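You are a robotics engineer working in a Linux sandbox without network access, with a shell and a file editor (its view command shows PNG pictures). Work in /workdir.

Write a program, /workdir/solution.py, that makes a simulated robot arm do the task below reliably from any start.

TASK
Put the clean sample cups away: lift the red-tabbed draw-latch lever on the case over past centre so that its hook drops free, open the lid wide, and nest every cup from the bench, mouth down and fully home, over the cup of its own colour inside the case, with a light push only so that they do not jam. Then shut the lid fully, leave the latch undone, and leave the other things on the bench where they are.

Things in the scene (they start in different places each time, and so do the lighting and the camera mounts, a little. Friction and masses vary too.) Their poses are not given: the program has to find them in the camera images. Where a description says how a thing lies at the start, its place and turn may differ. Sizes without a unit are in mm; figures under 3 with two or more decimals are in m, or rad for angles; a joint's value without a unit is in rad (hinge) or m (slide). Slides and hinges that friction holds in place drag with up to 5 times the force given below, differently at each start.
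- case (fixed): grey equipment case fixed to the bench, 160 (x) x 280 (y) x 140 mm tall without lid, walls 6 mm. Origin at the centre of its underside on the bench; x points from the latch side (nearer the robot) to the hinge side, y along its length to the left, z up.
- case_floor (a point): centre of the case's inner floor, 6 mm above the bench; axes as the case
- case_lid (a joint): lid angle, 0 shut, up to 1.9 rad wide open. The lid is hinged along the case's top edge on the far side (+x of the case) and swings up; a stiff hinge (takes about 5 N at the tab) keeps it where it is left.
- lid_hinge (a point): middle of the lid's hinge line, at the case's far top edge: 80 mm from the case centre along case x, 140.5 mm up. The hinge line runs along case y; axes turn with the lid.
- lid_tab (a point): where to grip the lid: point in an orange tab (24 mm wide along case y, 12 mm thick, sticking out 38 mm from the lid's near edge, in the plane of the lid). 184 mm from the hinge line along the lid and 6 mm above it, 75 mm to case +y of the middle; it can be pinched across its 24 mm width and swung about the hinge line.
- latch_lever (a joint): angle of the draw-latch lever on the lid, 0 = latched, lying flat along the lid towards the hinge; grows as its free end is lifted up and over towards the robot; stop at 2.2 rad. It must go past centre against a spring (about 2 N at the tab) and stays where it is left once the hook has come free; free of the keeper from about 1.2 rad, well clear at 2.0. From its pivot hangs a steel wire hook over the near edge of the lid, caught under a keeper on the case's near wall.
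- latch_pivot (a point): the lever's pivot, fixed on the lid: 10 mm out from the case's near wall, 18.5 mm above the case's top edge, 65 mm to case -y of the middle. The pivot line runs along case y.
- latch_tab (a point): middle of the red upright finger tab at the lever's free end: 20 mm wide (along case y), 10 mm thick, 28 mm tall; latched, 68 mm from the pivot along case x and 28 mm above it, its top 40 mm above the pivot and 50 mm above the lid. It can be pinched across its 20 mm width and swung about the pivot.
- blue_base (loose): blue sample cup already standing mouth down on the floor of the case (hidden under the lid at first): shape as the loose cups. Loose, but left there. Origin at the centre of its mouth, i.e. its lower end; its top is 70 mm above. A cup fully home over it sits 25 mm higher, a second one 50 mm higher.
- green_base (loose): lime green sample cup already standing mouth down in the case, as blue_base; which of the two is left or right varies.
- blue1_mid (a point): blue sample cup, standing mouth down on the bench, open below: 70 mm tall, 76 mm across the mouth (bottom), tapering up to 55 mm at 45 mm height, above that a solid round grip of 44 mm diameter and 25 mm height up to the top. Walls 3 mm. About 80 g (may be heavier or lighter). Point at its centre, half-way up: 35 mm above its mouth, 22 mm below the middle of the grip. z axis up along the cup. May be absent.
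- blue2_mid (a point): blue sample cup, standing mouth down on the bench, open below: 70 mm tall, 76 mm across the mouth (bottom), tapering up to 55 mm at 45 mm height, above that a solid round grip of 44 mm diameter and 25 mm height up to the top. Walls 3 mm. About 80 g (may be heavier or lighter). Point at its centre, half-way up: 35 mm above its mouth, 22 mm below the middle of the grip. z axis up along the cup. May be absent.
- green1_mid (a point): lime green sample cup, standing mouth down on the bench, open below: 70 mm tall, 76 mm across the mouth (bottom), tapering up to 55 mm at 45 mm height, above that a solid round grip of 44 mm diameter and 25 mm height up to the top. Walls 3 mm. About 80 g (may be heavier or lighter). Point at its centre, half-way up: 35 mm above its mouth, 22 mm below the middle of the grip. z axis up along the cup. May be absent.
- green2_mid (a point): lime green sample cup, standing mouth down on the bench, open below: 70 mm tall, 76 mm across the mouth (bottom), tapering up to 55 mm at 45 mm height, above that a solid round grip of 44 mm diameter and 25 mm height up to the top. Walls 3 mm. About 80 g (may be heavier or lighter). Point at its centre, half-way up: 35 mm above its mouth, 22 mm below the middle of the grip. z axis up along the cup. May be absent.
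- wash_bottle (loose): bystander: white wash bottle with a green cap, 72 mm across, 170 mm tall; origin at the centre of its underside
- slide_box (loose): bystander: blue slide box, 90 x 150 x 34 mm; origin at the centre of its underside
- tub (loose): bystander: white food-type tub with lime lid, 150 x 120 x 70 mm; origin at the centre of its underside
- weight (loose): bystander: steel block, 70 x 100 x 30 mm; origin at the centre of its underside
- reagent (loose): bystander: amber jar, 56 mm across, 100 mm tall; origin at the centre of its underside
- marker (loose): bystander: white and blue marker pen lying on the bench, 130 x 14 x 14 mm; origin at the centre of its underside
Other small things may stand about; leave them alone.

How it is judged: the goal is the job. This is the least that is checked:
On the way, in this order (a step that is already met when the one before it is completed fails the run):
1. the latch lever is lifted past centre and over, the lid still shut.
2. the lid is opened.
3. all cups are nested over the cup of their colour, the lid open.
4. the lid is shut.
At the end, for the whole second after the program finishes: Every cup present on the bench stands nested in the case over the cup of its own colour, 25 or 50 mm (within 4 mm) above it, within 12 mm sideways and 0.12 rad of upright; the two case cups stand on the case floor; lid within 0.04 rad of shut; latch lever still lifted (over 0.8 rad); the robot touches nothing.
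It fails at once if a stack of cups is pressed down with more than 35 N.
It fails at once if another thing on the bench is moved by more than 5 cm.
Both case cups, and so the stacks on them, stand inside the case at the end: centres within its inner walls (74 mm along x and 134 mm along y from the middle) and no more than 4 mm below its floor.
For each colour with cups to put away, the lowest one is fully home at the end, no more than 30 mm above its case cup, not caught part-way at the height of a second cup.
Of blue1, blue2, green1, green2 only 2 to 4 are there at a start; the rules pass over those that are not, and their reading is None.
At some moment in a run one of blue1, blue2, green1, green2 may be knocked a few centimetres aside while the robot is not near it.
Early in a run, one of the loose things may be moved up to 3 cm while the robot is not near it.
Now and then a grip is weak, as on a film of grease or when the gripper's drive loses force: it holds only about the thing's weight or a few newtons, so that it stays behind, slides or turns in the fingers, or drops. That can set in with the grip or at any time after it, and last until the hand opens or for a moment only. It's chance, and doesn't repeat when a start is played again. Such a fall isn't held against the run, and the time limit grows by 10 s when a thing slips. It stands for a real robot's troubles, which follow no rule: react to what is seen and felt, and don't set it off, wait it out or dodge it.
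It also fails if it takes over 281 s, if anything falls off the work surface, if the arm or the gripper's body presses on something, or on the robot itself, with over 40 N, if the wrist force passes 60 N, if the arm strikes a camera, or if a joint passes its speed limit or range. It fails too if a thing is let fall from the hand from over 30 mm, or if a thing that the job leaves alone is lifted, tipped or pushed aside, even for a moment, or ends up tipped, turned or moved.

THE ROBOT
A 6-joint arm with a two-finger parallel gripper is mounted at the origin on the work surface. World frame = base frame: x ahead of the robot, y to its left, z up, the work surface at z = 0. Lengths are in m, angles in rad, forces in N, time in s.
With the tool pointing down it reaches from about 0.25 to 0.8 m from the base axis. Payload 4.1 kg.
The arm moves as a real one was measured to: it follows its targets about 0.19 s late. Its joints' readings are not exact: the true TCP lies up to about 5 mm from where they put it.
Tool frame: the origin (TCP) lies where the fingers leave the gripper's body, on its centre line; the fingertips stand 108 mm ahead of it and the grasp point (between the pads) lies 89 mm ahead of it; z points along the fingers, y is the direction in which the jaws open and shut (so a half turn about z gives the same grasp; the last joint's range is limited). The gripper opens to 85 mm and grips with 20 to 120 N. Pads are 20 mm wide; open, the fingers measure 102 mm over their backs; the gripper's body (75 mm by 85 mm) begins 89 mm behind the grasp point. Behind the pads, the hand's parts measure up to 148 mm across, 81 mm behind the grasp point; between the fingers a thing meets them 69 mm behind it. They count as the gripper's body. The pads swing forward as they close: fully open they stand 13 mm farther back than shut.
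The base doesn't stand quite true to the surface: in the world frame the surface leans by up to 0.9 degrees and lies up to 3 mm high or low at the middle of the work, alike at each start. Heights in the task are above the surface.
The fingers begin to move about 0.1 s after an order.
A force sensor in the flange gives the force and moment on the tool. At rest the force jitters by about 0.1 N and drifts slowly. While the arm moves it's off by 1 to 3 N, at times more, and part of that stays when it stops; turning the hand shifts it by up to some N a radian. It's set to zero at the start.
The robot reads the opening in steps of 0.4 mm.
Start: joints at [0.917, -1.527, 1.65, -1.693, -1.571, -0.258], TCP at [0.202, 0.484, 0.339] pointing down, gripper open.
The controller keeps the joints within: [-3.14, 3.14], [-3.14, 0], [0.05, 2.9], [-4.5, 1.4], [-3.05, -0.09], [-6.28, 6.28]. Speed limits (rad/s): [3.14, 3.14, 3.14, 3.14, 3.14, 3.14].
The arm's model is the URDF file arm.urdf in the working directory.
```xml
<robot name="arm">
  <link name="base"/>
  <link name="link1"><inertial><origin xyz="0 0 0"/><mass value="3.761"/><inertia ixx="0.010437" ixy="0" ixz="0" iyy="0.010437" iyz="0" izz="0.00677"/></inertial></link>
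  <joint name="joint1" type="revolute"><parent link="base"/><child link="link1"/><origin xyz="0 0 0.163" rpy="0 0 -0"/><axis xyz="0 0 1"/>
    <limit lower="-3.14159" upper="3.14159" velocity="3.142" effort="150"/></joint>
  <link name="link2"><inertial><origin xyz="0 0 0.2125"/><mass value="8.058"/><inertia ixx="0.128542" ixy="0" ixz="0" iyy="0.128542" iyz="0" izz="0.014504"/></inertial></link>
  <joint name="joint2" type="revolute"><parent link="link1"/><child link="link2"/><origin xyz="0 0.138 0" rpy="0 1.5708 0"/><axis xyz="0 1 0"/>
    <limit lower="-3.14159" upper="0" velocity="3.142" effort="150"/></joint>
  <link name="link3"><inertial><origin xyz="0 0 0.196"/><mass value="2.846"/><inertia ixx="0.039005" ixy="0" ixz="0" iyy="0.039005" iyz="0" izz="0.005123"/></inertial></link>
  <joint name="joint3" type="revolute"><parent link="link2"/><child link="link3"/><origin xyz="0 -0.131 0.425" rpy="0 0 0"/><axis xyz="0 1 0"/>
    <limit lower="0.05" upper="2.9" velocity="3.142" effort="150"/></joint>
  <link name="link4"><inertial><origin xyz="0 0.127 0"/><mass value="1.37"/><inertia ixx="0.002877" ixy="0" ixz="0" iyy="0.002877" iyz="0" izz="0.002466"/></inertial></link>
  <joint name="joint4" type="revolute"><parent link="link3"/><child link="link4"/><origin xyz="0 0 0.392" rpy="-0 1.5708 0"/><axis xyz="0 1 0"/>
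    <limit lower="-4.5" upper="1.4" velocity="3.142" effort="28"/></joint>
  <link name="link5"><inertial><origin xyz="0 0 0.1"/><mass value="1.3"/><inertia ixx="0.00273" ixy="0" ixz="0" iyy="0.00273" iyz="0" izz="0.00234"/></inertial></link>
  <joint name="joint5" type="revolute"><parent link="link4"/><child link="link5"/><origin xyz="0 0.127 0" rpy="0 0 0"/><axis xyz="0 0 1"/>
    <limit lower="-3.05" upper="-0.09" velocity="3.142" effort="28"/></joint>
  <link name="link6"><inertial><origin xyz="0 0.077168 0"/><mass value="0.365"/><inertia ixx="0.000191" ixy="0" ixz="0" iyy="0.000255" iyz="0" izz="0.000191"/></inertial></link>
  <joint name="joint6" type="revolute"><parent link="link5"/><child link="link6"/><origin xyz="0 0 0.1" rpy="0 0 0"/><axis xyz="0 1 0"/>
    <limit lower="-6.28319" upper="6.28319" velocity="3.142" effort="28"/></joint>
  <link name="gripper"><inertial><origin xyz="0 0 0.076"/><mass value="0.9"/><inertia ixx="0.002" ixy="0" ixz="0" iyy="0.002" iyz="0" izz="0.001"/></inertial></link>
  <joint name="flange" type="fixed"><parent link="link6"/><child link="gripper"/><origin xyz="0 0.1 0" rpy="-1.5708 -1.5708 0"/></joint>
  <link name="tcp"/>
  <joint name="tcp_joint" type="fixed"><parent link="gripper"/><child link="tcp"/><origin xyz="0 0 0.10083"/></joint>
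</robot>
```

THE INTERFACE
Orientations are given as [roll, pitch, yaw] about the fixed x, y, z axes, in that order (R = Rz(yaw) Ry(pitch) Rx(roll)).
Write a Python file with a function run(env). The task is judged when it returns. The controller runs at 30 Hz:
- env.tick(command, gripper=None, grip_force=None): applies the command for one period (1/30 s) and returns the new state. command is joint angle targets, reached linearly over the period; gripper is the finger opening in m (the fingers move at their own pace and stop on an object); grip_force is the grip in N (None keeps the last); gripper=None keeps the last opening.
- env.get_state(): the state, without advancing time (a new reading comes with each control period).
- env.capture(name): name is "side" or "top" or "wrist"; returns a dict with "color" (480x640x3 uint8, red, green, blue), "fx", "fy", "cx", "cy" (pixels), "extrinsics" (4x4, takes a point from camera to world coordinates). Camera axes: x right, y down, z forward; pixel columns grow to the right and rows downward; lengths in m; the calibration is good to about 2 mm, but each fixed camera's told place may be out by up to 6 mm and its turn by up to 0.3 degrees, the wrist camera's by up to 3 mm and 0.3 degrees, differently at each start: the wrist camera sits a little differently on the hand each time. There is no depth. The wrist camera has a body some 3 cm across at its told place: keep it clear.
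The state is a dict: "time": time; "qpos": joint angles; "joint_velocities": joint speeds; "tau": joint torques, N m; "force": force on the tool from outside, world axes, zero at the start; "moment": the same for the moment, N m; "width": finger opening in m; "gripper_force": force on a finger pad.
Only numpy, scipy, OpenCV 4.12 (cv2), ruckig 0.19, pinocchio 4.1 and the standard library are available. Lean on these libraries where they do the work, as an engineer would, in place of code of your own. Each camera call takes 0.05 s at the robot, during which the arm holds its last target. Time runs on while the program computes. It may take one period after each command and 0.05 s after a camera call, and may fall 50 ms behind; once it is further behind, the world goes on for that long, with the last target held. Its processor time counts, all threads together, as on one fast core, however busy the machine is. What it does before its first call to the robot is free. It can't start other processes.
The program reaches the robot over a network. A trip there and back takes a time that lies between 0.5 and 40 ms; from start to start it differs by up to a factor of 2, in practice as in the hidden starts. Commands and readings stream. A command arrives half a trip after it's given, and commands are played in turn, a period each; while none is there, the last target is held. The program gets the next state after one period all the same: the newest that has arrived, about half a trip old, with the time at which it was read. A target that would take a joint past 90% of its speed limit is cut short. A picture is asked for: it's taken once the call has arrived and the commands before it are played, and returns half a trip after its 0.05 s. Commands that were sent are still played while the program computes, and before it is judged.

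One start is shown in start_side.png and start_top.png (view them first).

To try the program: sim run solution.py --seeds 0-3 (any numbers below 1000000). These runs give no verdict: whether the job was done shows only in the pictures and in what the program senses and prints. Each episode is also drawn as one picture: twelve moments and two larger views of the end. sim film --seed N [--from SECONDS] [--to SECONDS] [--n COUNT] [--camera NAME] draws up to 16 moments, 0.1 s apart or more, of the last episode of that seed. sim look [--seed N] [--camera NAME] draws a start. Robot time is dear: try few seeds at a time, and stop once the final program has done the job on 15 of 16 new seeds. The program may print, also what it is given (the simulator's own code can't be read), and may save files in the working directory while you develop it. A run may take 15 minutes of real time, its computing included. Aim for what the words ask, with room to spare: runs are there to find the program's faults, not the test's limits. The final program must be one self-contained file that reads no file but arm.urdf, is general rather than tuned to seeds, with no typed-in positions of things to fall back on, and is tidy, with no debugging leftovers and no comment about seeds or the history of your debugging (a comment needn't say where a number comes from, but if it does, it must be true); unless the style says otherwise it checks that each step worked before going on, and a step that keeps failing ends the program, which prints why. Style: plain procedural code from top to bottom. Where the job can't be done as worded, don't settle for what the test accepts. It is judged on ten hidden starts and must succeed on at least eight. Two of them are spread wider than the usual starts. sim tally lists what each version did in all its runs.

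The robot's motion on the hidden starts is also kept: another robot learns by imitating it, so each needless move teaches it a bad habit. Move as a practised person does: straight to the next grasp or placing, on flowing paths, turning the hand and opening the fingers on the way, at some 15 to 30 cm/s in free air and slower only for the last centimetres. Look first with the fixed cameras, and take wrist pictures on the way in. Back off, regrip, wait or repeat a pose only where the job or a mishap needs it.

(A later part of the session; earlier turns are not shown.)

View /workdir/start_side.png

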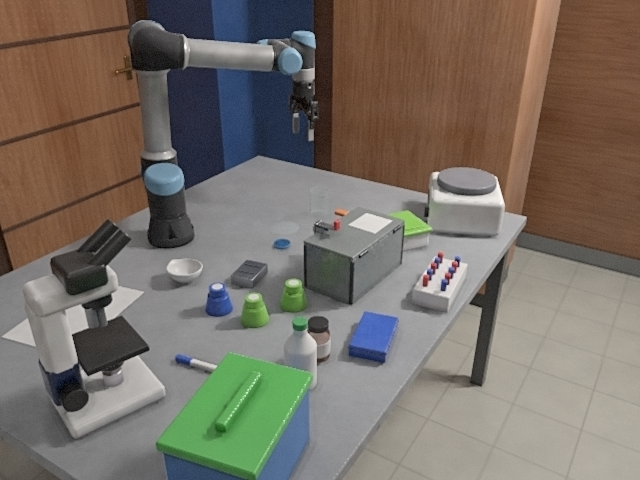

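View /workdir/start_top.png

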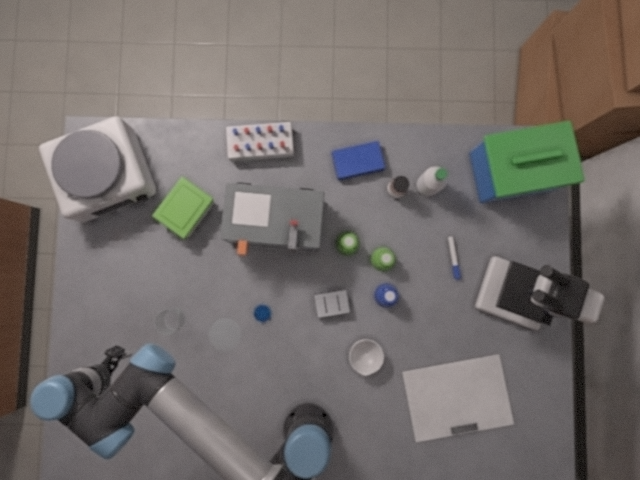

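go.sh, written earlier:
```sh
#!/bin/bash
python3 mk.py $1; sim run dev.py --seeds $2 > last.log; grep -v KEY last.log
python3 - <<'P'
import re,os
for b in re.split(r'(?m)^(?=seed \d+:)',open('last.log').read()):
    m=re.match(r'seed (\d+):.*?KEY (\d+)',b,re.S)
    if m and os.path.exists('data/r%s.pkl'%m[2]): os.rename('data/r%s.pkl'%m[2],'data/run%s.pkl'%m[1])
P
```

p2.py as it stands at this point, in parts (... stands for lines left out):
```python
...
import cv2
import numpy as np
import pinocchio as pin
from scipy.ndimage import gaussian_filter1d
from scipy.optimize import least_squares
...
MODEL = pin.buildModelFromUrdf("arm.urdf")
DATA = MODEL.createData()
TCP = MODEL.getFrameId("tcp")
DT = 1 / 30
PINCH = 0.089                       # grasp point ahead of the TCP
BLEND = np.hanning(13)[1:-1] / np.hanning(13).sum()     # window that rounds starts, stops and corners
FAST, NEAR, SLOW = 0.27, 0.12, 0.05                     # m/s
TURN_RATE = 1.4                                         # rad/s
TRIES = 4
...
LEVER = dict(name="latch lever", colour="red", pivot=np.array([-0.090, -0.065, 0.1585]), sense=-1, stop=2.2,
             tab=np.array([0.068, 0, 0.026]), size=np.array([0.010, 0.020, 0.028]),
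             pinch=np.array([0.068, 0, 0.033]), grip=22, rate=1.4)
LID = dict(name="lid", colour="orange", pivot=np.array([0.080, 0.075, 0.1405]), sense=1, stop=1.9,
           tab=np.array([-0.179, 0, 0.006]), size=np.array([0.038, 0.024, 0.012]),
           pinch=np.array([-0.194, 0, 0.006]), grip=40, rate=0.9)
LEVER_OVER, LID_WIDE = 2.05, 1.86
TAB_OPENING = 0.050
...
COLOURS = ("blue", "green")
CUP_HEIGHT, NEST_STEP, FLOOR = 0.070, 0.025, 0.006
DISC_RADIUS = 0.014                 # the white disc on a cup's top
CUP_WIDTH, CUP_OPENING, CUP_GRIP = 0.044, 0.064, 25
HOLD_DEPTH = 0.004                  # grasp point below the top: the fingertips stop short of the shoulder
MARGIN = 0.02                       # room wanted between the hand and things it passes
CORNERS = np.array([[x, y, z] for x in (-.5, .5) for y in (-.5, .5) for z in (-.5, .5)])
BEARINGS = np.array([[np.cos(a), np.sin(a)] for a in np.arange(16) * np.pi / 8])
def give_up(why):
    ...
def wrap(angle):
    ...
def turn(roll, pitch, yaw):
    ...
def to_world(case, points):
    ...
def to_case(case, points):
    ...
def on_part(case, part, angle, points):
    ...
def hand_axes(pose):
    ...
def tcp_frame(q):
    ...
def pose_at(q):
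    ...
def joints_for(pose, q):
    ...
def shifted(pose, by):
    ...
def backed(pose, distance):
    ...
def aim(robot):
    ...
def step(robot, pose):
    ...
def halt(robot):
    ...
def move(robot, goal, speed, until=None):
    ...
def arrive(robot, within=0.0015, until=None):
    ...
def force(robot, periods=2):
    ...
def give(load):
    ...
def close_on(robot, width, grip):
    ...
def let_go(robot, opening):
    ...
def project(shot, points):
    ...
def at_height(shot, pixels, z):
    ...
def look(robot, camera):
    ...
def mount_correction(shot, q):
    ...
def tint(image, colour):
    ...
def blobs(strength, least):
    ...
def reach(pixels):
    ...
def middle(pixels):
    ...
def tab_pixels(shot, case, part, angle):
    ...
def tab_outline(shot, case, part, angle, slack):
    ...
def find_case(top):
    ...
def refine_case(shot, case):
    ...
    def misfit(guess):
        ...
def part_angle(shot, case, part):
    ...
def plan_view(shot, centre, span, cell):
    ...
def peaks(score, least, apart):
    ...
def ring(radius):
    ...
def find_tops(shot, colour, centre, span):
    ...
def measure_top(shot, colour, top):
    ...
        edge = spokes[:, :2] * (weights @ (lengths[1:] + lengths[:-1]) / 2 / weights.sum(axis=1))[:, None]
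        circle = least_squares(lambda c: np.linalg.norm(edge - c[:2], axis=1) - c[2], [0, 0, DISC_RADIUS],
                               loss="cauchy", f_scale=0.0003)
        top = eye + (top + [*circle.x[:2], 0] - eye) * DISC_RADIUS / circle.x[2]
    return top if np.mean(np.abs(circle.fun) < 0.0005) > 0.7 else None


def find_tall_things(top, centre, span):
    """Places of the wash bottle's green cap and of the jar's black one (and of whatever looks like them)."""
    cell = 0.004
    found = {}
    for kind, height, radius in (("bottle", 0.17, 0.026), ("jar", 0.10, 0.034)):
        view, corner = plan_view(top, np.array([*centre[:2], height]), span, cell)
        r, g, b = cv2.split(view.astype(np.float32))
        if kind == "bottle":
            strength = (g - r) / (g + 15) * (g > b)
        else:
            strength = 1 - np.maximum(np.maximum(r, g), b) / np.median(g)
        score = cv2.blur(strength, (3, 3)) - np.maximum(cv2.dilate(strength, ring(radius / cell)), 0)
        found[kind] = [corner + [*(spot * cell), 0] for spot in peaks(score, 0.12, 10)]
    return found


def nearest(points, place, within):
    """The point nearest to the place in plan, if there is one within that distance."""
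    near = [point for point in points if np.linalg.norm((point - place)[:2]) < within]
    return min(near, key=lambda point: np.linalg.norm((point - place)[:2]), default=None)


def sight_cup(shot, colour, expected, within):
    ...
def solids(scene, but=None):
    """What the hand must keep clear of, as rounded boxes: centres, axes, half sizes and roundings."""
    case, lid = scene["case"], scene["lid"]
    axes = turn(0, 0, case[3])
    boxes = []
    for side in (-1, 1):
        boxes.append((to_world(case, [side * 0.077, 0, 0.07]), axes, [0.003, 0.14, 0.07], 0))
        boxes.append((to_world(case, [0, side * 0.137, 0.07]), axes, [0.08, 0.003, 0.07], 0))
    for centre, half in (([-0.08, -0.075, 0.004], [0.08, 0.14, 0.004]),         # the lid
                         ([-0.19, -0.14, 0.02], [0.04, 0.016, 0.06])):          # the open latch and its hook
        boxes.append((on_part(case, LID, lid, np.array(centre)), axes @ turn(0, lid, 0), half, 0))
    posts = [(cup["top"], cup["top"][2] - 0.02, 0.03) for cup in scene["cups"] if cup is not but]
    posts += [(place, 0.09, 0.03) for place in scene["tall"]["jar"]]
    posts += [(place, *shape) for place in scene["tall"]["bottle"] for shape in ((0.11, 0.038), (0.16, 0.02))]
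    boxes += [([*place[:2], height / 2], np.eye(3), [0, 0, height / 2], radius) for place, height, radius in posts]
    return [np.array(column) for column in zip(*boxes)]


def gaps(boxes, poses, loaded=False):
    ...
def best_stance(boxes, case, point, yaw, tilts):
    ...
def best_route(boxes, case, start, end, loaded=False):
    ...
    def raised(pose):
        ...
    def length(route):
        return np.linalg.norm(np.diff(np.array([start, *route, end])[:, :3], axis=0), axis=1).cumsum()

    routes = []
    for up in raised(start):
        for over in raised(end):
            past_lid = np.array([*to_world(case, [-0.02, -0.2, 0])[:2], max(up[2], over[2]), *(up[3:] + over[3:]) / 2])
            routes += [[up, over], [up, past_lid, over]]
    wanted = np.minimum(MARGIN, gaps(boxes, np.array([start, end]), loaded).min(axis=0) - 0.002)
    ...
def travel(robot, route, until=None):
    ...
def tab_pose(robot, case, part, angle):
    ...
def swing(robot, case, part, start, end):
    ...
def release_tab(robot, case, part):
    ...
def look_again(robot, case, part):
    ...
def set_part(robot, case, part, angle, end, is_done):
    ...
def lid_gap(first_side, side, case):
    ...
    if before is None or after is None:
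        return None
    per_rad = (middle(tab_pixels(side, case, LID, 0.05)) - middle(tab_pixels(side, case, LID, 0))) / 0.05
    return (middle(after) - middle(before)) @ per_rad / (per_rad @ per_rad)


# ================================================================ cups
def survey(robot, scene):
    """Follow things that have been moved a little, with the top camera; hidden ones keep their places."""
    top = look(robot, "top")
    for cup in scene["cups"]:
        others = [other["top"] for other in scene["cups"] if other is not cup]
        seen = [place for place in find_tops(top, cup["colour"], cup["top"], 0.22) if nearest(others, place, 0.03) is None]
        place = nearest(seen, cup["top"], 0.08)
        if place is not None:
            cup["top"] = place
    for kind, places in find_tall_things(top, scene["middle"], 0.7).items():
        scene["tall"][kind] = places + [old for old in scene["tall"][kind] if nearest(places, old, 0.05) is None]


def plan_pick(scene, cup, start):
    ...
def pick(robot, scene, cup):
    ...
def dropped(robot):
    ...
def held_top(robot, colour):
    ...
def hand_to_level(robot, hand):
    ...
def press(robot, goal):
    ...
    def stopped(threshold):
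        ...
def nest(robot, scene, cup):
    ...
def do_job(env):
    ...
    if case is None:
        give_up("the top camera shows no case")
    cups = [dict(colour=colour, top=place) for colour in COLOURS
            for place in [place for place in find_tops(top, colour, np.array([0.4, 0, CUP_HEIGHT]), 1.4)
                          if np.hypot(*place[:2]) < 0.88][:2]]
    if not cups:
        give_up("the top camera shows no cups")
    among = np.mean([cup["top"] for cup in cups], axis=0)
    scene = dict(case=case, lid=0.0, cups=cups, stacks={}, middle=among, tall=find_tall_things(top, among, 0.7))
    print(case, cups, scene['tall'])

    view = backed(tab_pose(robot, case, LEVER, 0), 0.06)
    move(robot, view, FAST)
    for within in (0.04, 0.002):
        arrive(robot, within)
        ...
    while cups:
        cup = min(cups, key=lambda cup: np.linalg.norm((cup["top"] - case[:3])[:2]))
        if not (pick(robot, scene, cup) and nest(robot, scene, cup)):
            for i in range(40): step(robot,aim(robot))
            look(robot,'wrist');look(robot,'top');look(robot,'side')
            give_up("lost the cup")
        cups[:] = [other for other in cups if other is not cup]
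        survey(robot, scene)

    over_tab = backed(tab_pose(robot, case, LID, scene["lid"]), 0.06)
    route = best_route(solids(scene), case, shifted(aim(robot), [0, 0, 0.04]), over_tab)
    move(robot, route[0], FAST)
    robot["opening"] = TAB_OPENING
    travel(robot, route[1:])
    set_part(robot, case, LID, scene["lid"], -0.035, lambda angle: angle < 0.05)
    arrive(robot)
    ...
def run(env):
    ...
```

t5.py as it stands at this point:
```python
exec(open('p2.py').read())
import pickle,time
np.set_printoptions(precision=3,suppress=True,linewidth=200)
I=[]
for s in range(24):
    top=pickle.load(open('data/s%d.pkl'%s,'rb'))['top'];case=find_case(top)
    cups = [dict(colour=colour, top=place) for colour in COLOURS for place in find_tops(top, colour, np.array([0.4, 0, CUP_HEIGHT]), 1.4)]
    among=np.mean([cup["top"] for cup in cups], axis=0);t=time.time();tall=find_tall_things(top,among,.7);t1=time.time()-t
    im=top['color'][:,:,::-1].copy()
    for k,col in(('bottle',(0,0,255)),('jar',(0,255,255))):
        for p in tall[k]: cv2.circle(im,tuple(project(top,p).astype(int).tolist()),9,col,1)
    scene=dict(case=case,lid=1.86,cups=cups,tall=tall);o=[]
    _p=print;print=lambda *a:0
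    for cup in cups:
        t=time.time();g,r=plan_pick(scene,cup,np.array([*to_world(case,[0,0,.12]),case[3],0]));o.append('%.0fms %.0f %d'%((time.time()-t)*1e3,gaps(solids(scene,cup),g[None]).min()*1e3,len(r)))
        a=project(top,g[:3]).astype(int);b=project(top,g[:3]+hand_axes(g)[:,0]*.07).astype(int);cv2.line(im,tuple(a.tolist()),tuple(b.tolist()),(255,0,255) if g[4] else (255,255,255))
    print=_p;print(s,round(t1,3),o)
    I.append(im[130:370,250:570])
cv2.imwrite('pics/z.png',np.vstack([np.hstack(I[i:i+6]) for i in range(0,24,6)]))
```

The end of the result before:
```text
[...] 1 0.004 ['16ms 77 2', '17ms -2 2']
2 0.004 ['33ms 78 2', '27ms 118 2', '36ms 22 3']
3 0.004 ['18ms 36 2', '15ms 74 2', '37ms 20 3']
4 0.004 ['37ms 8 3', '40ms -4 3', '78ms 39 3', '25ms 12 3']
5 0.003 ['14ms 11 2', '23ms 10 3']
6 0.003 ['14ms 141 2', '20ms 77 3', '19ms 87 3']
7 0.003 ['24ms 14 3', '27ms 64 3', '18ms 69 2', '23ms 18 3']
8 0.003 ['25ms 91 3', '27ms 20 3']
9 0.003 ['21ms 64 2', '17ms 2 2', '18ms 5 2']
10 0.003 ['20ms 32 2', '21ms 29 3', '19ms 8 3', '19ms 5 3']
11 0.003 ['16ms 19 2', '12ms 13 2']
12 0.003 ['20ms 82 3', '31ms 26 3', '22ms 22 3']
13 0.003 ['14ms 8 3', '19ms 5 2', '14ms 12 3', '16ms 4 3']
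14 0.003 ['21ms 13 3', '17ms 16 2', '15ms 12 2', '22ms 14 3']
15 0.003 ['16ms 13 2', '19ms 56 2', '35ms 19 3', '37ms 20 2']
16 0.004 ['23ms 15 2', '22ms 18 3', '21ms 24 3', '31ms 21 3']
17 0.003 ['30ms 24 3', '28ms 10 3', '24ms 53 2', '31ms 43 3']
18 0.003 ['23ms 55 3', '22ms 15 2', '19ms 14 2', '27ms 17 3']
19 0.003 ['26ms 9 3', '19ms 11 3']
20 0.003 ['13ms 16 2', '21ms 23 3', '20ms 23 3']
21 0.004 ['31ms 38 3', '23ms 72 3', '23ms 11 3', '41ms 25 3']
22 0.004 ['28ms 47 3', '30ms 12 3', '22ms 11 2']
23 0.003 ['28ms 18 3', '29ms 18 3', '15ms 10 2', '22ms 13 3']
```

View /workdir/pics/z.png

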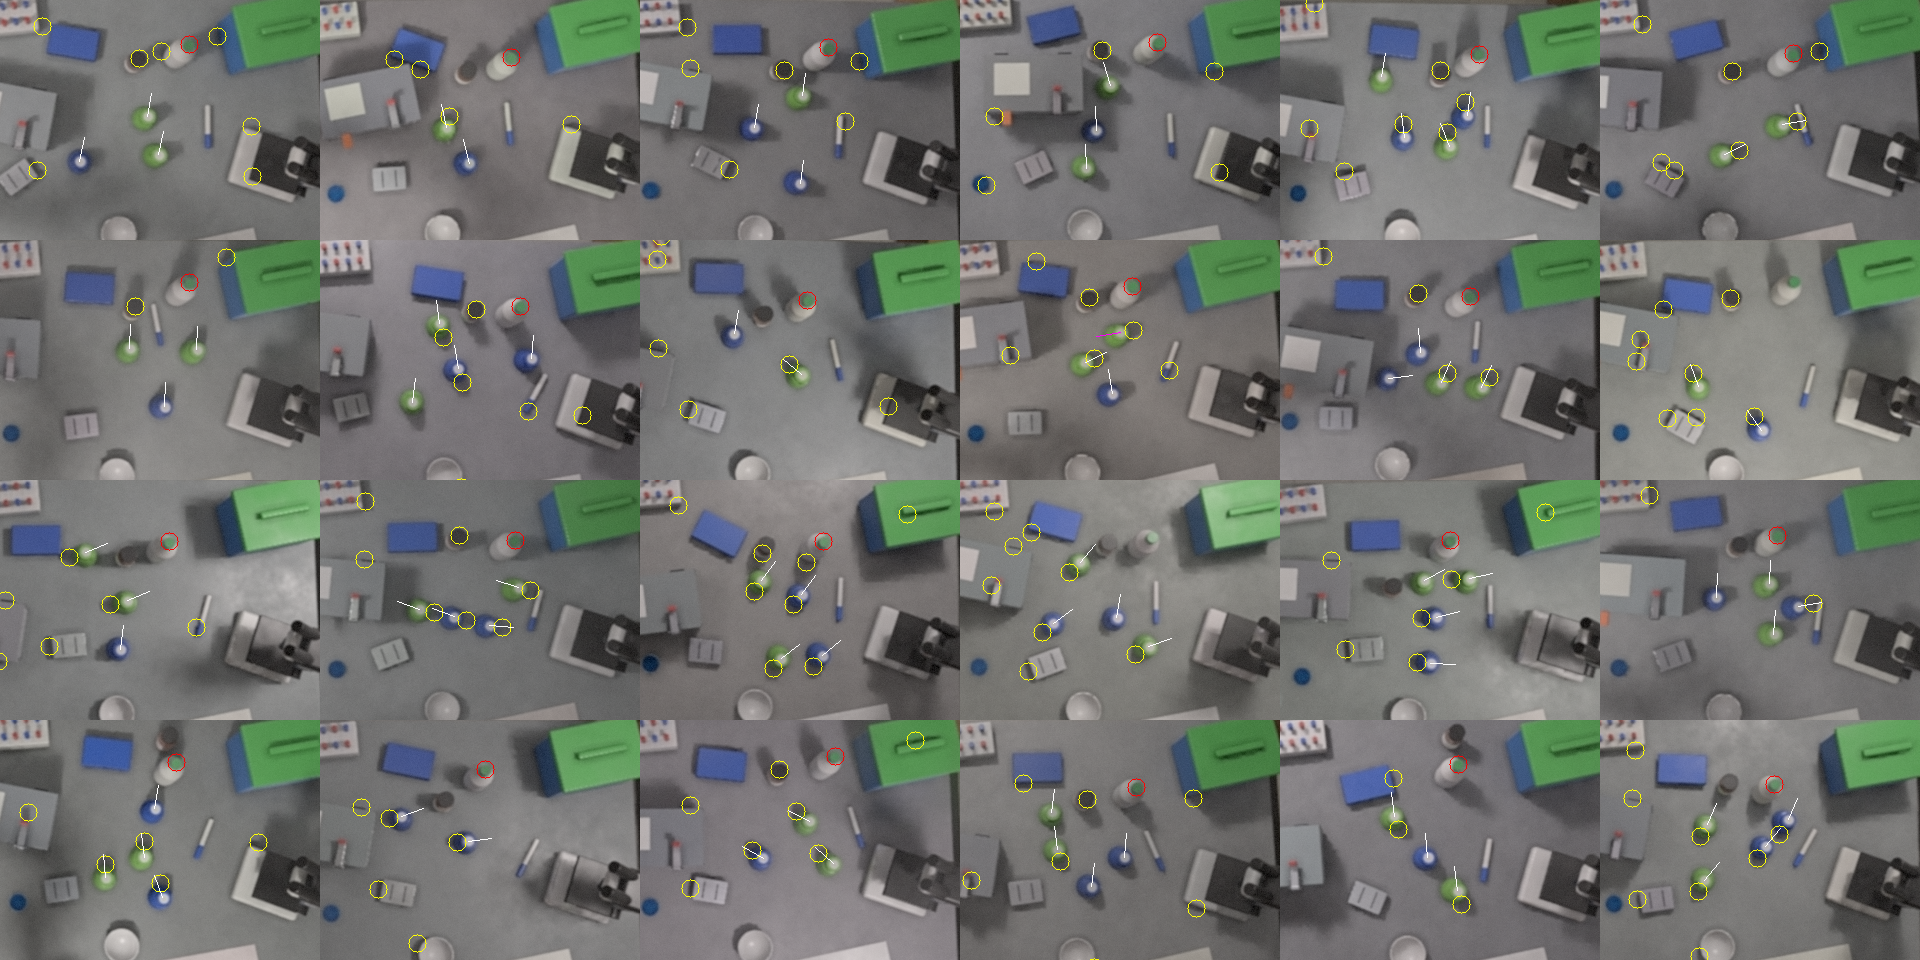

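```bash
cd /workdir; python3 - <<'E'
s=open('p2.py').read()
a=s.index('def find_tall_things');b=s.index('def nearest')
s=s[:a]+'''def roundness(shade, radius, full):
    """For each cell, the share of a circle round it on which the shade falls outwards by about `full` or more."""
    slopes = [cv2.Sobel(shade, -1, *axis) / 4 for axis in ((1, 0), (0, 1))]
    size = np.hypot(np.hypot(*slopes), full)
    u, v = np.meshgrid(*[np.arange(-int(radius) - 2, int(radius) + 3)] * 2)
    distance = np.maximum(np.hypot(u, v), 1)
    band = np.maximum(1 - np.abs(distance - radius), 0)
    return -sum(cv2.filter2D(slope / size, -1, band * along / distance / band.sum())
                for slope, along in zip(slopes, (u, v)))


def find_tall_things(top, centre, span):
    """Places of the wash bottle's green cap and of the jar's black one; None for one that doesn't show."""
    cell = 0.003
    found = {}
    for kind, height, radius in (("bottle", 0.17, 0.016), ("jar", 0.10, 0.023)):
        view, corner = plan_view(top, np.array([*centre[:2], height]), span, cell)
        r, g, b = cv2.split(np.log(cv2.GaussianBlur(view, (3, 3), 0).astype(np.float32) + 10))
        if kind == "bottle":
            score = roundness(g - r, radius / cell, 0.02) * (cv2.blur(np.minimum(g - r, g - b + 0.05), (5, 5)) > 0.08)
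        else:
            score = roundness(-g, radius / cell, 0.05) * (cv2.blur(np.abs(g - r) + np.abs(g - b), (7, 7)) < 0.2)
        _, best, _, spot = cv2.minMaxLoc(score);DBG.append([round(float(score[int(v),int(u)]),2) for u,v in peaks(score,.1,10)[:2]])
        found[kind] = corner + [spot[0] * cell, spot[1] * cell, 0] if best > 0.5 else None
    return found


'''+s[b:]
s=s.replace('''    posts += [(place, 0.09, 0.03) for place in scene["tall"]["jar"]]
    posts += [(place, *shape) for place in scene["tall"]["bottle"] for shape in ((0.11, 0.038), (0.16, 0.02))]
''','''    posts += [(scene["tall"][kind], height, radius) for kind, height, radius in
              (("jar", 0.09, 0.03), ("bottle", 0.11, 0.038), ("bottle", 0.16, 0.02)) if scene["tall"][kind] is not None]
''')
s=s.replace('''    for kind, places in find_tall_things(top, scene["middle"], 0.7).items():
        scene["tall"][kind] = places + [old for old in scene["tall"][kind] if nearest(places, old, 0.05) is None]
''','''    for kind, place in find_tall_things(top, scene["middle"], 0.7).items():
        old = scene["tall"][kind]
        if place is not None and (old is None or np.linalg.norm(place - old) < 0.05):
            scene["tall"][kind] = place
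''')
s=s.replace('''            past_lid = np.array([*to_world(case, [-0.02, -0.2, 0])[:2], max(up[2], over[2]), *(up[3:] + over[3:]) / 2])
            routes += [[up, over], [up, past_lid, over]]
''','''            crest = shifted((up + over) / 2, [0, 0, abs(up[2] - over[2]) / 2])
            past_lid = np.array([*to_world(case, [-0.02, -0.2, 0])[:2], *crest[2:]])
            routes += [[up, over], [up, crest, over], [up, past_lid, over]]
''')
open('p2.py','w').write(s)
t=open('t5.py').read()
t=t.replace("for p in tall[k]:","for p in [tall[k]]*(tall[k] is not None):").replace("t=time.time();tall","t=time.time();DBG=[];tall").replace("round(t1,3),o","round(t1,3),DBG,o")
open('t5.py','w').write(t)
E
OMP_NUM_THREADS=1 python3 t5.py
```

View /workdir/pics/z.png

```text
0 0.023 [[0.99, 0.75], [0.97, 0.74]] ['20ms 28 3', '34ms 67 3', '32ms 67 3']
1 0.026 [[0.99, 0.74], [0.78, 0.72]] ['22ms 77 2', '20ms 23 3']
2 0.025 [[0.99, 0.76], [0.96, 0.72]] ['28ms 78 3', '20ms 145 3', '33ms 31 3']
3 0.021 [[0.99, 0.73], [0.95, 0.74]] ['16ms 36 3', '14ms 74 2', '28ms 20 3']
4 0.022 [[0.98, 0.74], [0.95, 0.77]] ['30ms 61 3', '42ms 61 3', '100ms 39 3', '31ms 61 3']
5 0.019 [[0.99, 0.76], [0.97, 0.78]] ['18ms 122 3', '31ms 93 3']
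6 0.021 [[0.98, 0.78], [0.93, 0.82]] ['26ms 141 3', '35ms 77 3', '27ms 88 3']
7 0.018 [[0.99, 0.8], [0.95, 0.78]] ['34ms 91 3', '40ms 64 3', '20ms 89 3', '33ms 24 3']
8 0.025 [[0.99, 0.79], [0.92, 0.81]] ['51ms 33 3', '43ms 103 3']
9 0.025 [[0.99, 0.76], [0.96, 0.8]] ['24ms 68 3', '22ms 68 3', '39ms 55 3']
10 0.024 [[0.99, 0.75], [0.96, 0.77]] ['40ms 32 3', '41ms 51 3', '40ms 49 3', '41ms 49 3']
11 0.025 [[0.65, 0.65], [0.81, 0.78]] ['38ms 121 3', '26ms -15 3']
12 0.018 [[0.98, 0.78], [0.79, 0.78]] ['25ms 81 3', '42ms 91 3', '30ms 27 3']
13 0.021 [[0.98, 0.75], [0.96, 0.7]] ['26ms 32 2', '25ms 35 2', '31ms 32 2', '32ms 49 3']
14 0.021 [[0.98, 0.74], [0.85, 0.82]] ['30ms 58 3', '22ms 47 3', '19ms 16 3', '31ms 58 3']
15 0.018 [[0.92, 0.76], [0.79, 0.76]] ['21ms 15 3', '26ms 60 2', '39ms 74 3', '29ms 60 3']
16 0.018 [[0.98, 0.81], [0.93, 0.76]] ['18ms 98 3', '29ms 70 2', '32ms 20 3', '31ms 43 3']
17 0.018 [[0.99, 0.73], [0.95, 0.72]] ['26ms 24 3', '31ms 43 3', '19ms 53 3', '32ms 43 3']
18 0.019 [[0.98, 0.73], [0.81, 0.8]] ['36ms 52 3', '21ms 76 2', '20ms 14 2', '32ms 29 2']
19 0.018 [[0.98, 0.66], [0.89, 0.77]] ['63ms 30 3', '30ms 71 3']
20 0.018 [[0.98, 0.74], [0.97, 0.87]] ['23ms 107 2', '29ms 95 3', '27ms 95 2']
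21 0.026 [[0.99, 0.75], [0.93, 0.86]] ['27ms 72 3', '29ms 72 3', '33ms 70 3', '52ms 24 3']
22 0.018 [[0.98, 0.71], [0.82, 0.81]] ['25ms 72 3', '29ms 98 3', '19ms 15 3']
23 0.02 [[0.98, 0.74], [0.87, 0.83]] ['32ms 19 3', '36ms 29 3', '19ms 82 3', '34ms 91 3']
```

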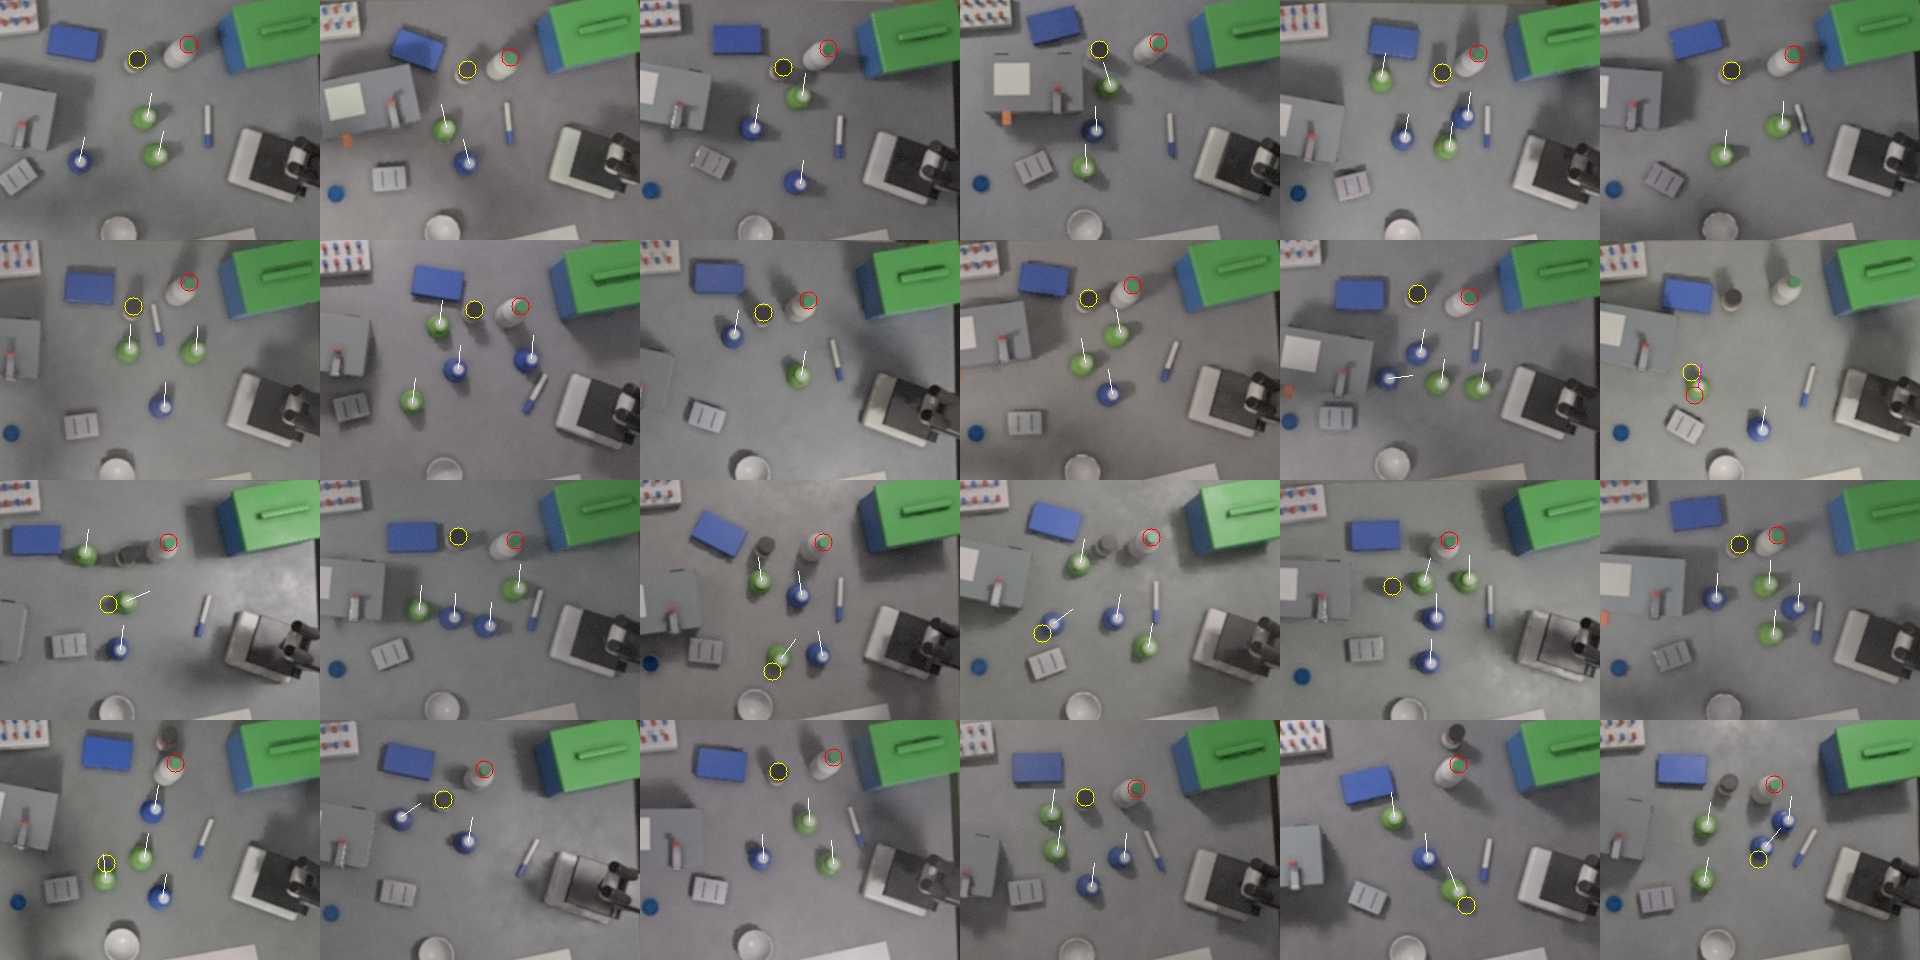

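```bash
cd /workdir; python3 - <<'E'
s=open('p2.py').read()
s=s.replace('def find_tall_things(top, centre, span):','def find_tall_things(top, cups):')
s=s.replace('''    cell = 0.003
    found = {}
    for kind, height, radius in (("bottle", 0.17, 0.016), ("jar", 0.10, 0.023)):
        view, corner = plan_view(top, np.array([*centre[:2], height]), span, cell)
''','''    cell = 0.003
    places = np.array([cup["top"][:2] for cup in cups])
    centre = (places.min(axis=0) + places.max(axis=0)) / 2
    found = {}
    for kind, height, radius, least in (("bottle", 0.17, 0.016, 0.85), ("jar", 0.10, 0.023, 0.7)):
        view, corner = plan_view(top, np.array([*centre, height]), 0.7, cell)
''')
s=s.replace('''        _, best, _, spot = cv2.minMaxLoc(score);DBG.append([round(float(score[int(v),int(u)]),2) for u,v in peaks(score,.1,10)[:2]])
''','''        for place in places:        # a cup's shadow is round and dark too
            cv2.circle(score, np.round((place - corner[:2]) / cell).astype(int).tolist(), int(0.066 / cell), 0, -1)
        _, best, _, spot = cv2.minMaxLoc(score)
''').replace("if best > 0.5 else","if best > least else")
s=s.replace('find_tall_things(top, scene["middle"], 0.7)','find_tall_things(top, scene["cups"])').replace('''    among = np.mean([cup["top"] for cup in cups], axis=0)
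''','').replace("middle=among, tall=find_tall_things(top, among, 0.7)","tall=find_tall_things(top, cups)")
s=s.replace('''        survey(robot, scene)

''','''        if cups:
            survey(robot, scene)

''')
open('p2.py','w').write(s)
E
./go.sh p2.py 0,3,10,12
```

```text
seed 0: ran (45.58 s, 0.05 s of it while the program computed)
  peaks (forces smoothed over 0.04 s; joint_speed as a share of its limit): {'wrist_N': 37.42, 'joint_speed': 0.29}
  printed:
    [0.2] [ 0.5753  0.1647  0.     -0.1965] [{'colour': 'blue', 'top': array([ 0.436, -0.054,  0.07 ])}, {'colour': 'green', 'top': array([ 0.566, -0.254,  0.07 ])}, {'colour': 'green', 'top': array([ 0.454, -0.284,  0.07 ])}] {'bottle': array([ 0.754, -0.354,  0.17 ]), 'jar': array([ 0.73 , -0.222,  0.1  ])}
    [2.4] [ 0.5745  0.1646  0.0057 -0.1821]
    [6.6] angle latch lever 2.08
    [12.0] angle lid 1.84
    [13.1] blue [-0.0014 -0.0541  0.0808]
    [13.1] green [0.0043 0.0673 0.0747]
    [13.1] pick [ 0.436  -0.054   0.066  -0.1821  0.    ] 0.02710740329505761
    [14.3] seen [ 0.4369 -0.056   0.078 ] [ 0.0009 -0.002   0.008 ]
    [15.7] seat [0.5633 0.1117 0.1075 0.3415 0.    ] 0.02359459104803334 [np.float64(0.11395537721654977), np.float64(0.24), np.float64(0.24)]
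    [17.4] in hand [-0.0009  0.0002  0.0009]
    [19.6] met True [ 0.0001  0.0001 -0.0055]
    [19.9] after [-0.0001 -0.0003 -0.0054]
    [20.0] pick [ 0.566  -0.254   0.066   0.3415  0.    ] 0.07968387092681228
    [22.1] seen [ 0.5649 -0.2571  0.073 ] [-0.0011 -0.0031  0.003 ]
    [23.5] seat [0.5909 0.23   0.1014 0.6033 0.    ] 0.017021123918450128 [np.float64(0.10898448277379466), np.float64(0.24), np.float64(0.24)]
    [26.1] in hand [-0.0005 -0.0002  0.0031]
    [28.1] met True [ 0.      0.0001 -0.0024]
    [28.3] after [ 0.0002 -0.0002 -0.0021]
    [28.4] pick [ 0.454  -0.284   0.066   0.6033  0.    ] 0.21088989390135005
    [31.0] seen [ 0.4514 -0.2879  0.0723] [-0.0026 -0.0039  0.0023]
    [32.4] seat [0.591  0.2298 0.1264 0.6033 0.    ] 0.027763728787596413 [np.float64(0.10834052843360972), np.float64(0.24), np.float64(0.24)]
    [35.2] in hand [-0.0003 -0.0001  0.0034]
    [37.1] met True [ 0.0001  0.0001 -0.0031]
    [37.3] after [-0.0002 -0.0004 -0.0033]
    [43.7] angle lid 0.0
    [44.3] gap 0.001239403732828537
    [44.3] done: the cups are put away and the lid is shut
seed 3: stopped at 13.73 s: the program stopped with an error, or used up its computing time (13.73 s, 0.05 s of it while the program computed)
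  peaks (forces smoothed over 0.04 s; joint_speed as a share of its limit): {'wrist_N': 31.79, 'joint_speed': 0.28}
  printed:
    Traceback (most recent call last):
      File "/workdir/dev.py", line 798, in run
        try: _run(types.SimpleNamespace(tick=tick,capture=capture,get_state=env.get_state))
             ~~~~^^^^^^^^^^^^^^^^^^^^^^^^^^^^^^^^^^^^^^^^^^^^^^^^^^^^^^^^^^^^^^^^^^^^^^^^^^
      File "/workdir/dev.py", line 781, in run
        do_job(env)
        ~~~~~~^^^^^
      File "/workdir/dev.py", line 757, in do_job
        print(colour,to_case(case,scene["stacks"][colour]))
                     ~~~~~~~^^^^^^^^^^^^^^^^^^^^^^^^^^^^^^
      File "/workdir/dev.py", line 66, in to_case
        return (np.asarray(points) - case[:3]) @ turn(0, 0, case[3])
                ~~~~~~~~~~~~~~~~~~~^~~~~~~~~~
    TypeError: unsupported operand type(s) for -: 'NoneType' and 'float'
    [0.2] [ 0.6387 -0.0064  0.      0.0405] [{'colour': 'blue', 'top': array([ 0.51, -0.2 ,  0.07])}, {'colour': 'green', 'top': array([ 0.396, -0.172,  0.07 ])}, {'colour': 'green', 'top': array([ 0.646, -0.24 ,  0.07 ])}] {'bottle': array([ 0.756, -0.355,  0.17 ]), 'jar': array([ 0.747, -0.202,  0.1  ])}
    [3.1] [ 0.6417 -0.0026  0.0033  0.0413]
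    [7.2] angle latch lever 2.04
    [12.7] angle lid 1.86
    [13.7] blue [ 0.0034 -0.0653  0.0822]
seed 10: ran (22.8 s)
  peaks (forces smoothed over 0.04 s; joint_speed as a share of its limit): {'wrist_N': 29.73, 'joint_speed': 0.34}
  printed:
    [0.2] [ 0.5261  0.0542  0.     -0.1428] [{'colour': 'blue', 'top': array([ 0.48 , -0.148,  0.07 ])}, {'colour': 'blue', 'top': array([ 0.56 , -0.242,  0.07 ])}, {'colour': 'green', 'top': array([ 0.46 , -0.426,  0.07 ])}, {'colour': 'green', 'top': array([ 0.47 , -0.304,  0.07 ])}] {'bottle': array([ 0.712, -0.361,  0.17 ]), 'jar': array([ 0.73 , -0.223,  0.1  ])}
    [2.6] [ 0.5296  0.0546  0.0034 -0.1284]
    [6.7] angle latch lever 2.1
    [12.2] angle lid 1.86
    [13.2] blue [-0.003  -0.0545  0.0826]
    [13.2] green [-0.0007  0.0561  0.0788]
    [13.2] pick [ 0.48   -0.148   0.066  -1.1756  0.    ] 0.01931506959329694
    [14.4] seen [ 0.4847 -0.1519  0.0776] [ 0.0047 -0.0039  0.0076]
    [15.8] seat [ 0.5197  0.0009  0.107  -1.1756  0.    ] 0.01561037311206389 [np.float64(0.11362687116587292), np.float64(0.24), np.float64(0.24)]
    [17.4] in hand [-0.      0.0005  0.0001]
    [19.7] met False [ 0.0001 -0.0001 -0.0075]
    [20.0] after None
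    [21.5] stopped: lost the cup
seed 12: ran (46.78 s, 0.07 s of it while the program computed)
  peaks (forces smoothed over 0.04 s; joint_speed as a share of its limit): {'wrist_N': 36.06, 'joint_speed': 0.25}
  printed:
    [0.2] [ 0.4765  0.2545  0.     -0.1157] [{'colour': 'blue', 'top': array([ 0.41 , -0.172,  0.07 ])}, {'colour': 'green', 'top': array([ 0.698, -0.07 ,  0.07 ])}, {'colour': 'green', 'top': array([ 0.554, -0.194,  0.07 ])}] {'bottle': array([ 0.711, -0.293,  0.17 ]), 'jar': array([ 0.687, -0.185,  0.1  ])}
    [2.0] [ 0.4792  0.2516  0.0047 -0.1164]
    [6.1] angle latch lever 2.1
    [11.6] angle lid 1.84
    [12.6] blue [ 0.0053 -0.0555  0.0816]
    [12.6] green [-0.0043  0.0577  0.0781]
    [12.6] pick [ 0.698  -0.07    0.066  -0.1164  0.    ] 0.025680344180451092
    [14.7] seen [ 0.701  -0.0745  0.0713] [ 0.003  -0.0045  0.0013]
    [16.2] seat [0.4815 0.3094 0.1038 0.4072 0.    ] 0.01946960766893506 [np.float64(0.10726541422616911), np.float64(0.24), np.float64(0.24)]
    [19.0] in hand [-0.0005 -0.001   0.0031]
    [21.2] met True [ 0.0002  0.0001 -0.0057]
    [21.5] after [ 0.0003  0.     -0.0048]
    [21.5] pick [ 0.432  -0.17    0.066   0.4072  0.    ] 0.06990804988988927
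    [24.0] seen [ 0.4335 -0.1747  0.0771] [ 0.0015 -0.0047  0.0071]
    [25.4] seat [0.478  0.1958 0.1073 0.4072 0.    ] 0.02238973681416375 [np.float64(0.11308759565639223), np.float64(0.24), np.float64(0.24)]
    [27.5] in hand [-0.0005 -0.0004  0.0019]
    [29.7] met True [ 0.0001  0.0001 -0.0052]
    [29.9] after [ 0.     -0.0002 -0.0047]
    [30.0] pick [ 0.554  -0.194   0.066   0.4072  0.    ] 0.07843455726936935
    [32.2] seen [ 0.5558 -0.1988  0.0755] [ 0.0018 -0.0048  0.0055]
    [33.6] seat [0.4819 0.3094 0.1288 0.4072 0.    ] 0.031252989523369544 [np.float64(0.11150068211966807), np.float64(0.24), np.float64(0.24)]
    [36.4] in hand [-0.0007 -0.0008  0.0008]
    [38.3] met True [ 0.0001  0.0001 -0.004 ]
    [38.5] after [-0.     -0.0003 -0.0037]
    [44.9] angle lid 0.0
    [45.5] gap 0.001868397708833007
    [45.5] done: the cups are put away and the lid is shut
seed 0 drawn, picture: /workdir/pics/film_38_0.png
seed 3 drawn, picture: /workdir/pics/film_38_3.png
seed 10 drawn, picture: /workdir/pics/film_38_10.png
seed 12 drawn, picture: /workdir/pics/film_38_12.png
4 run
```

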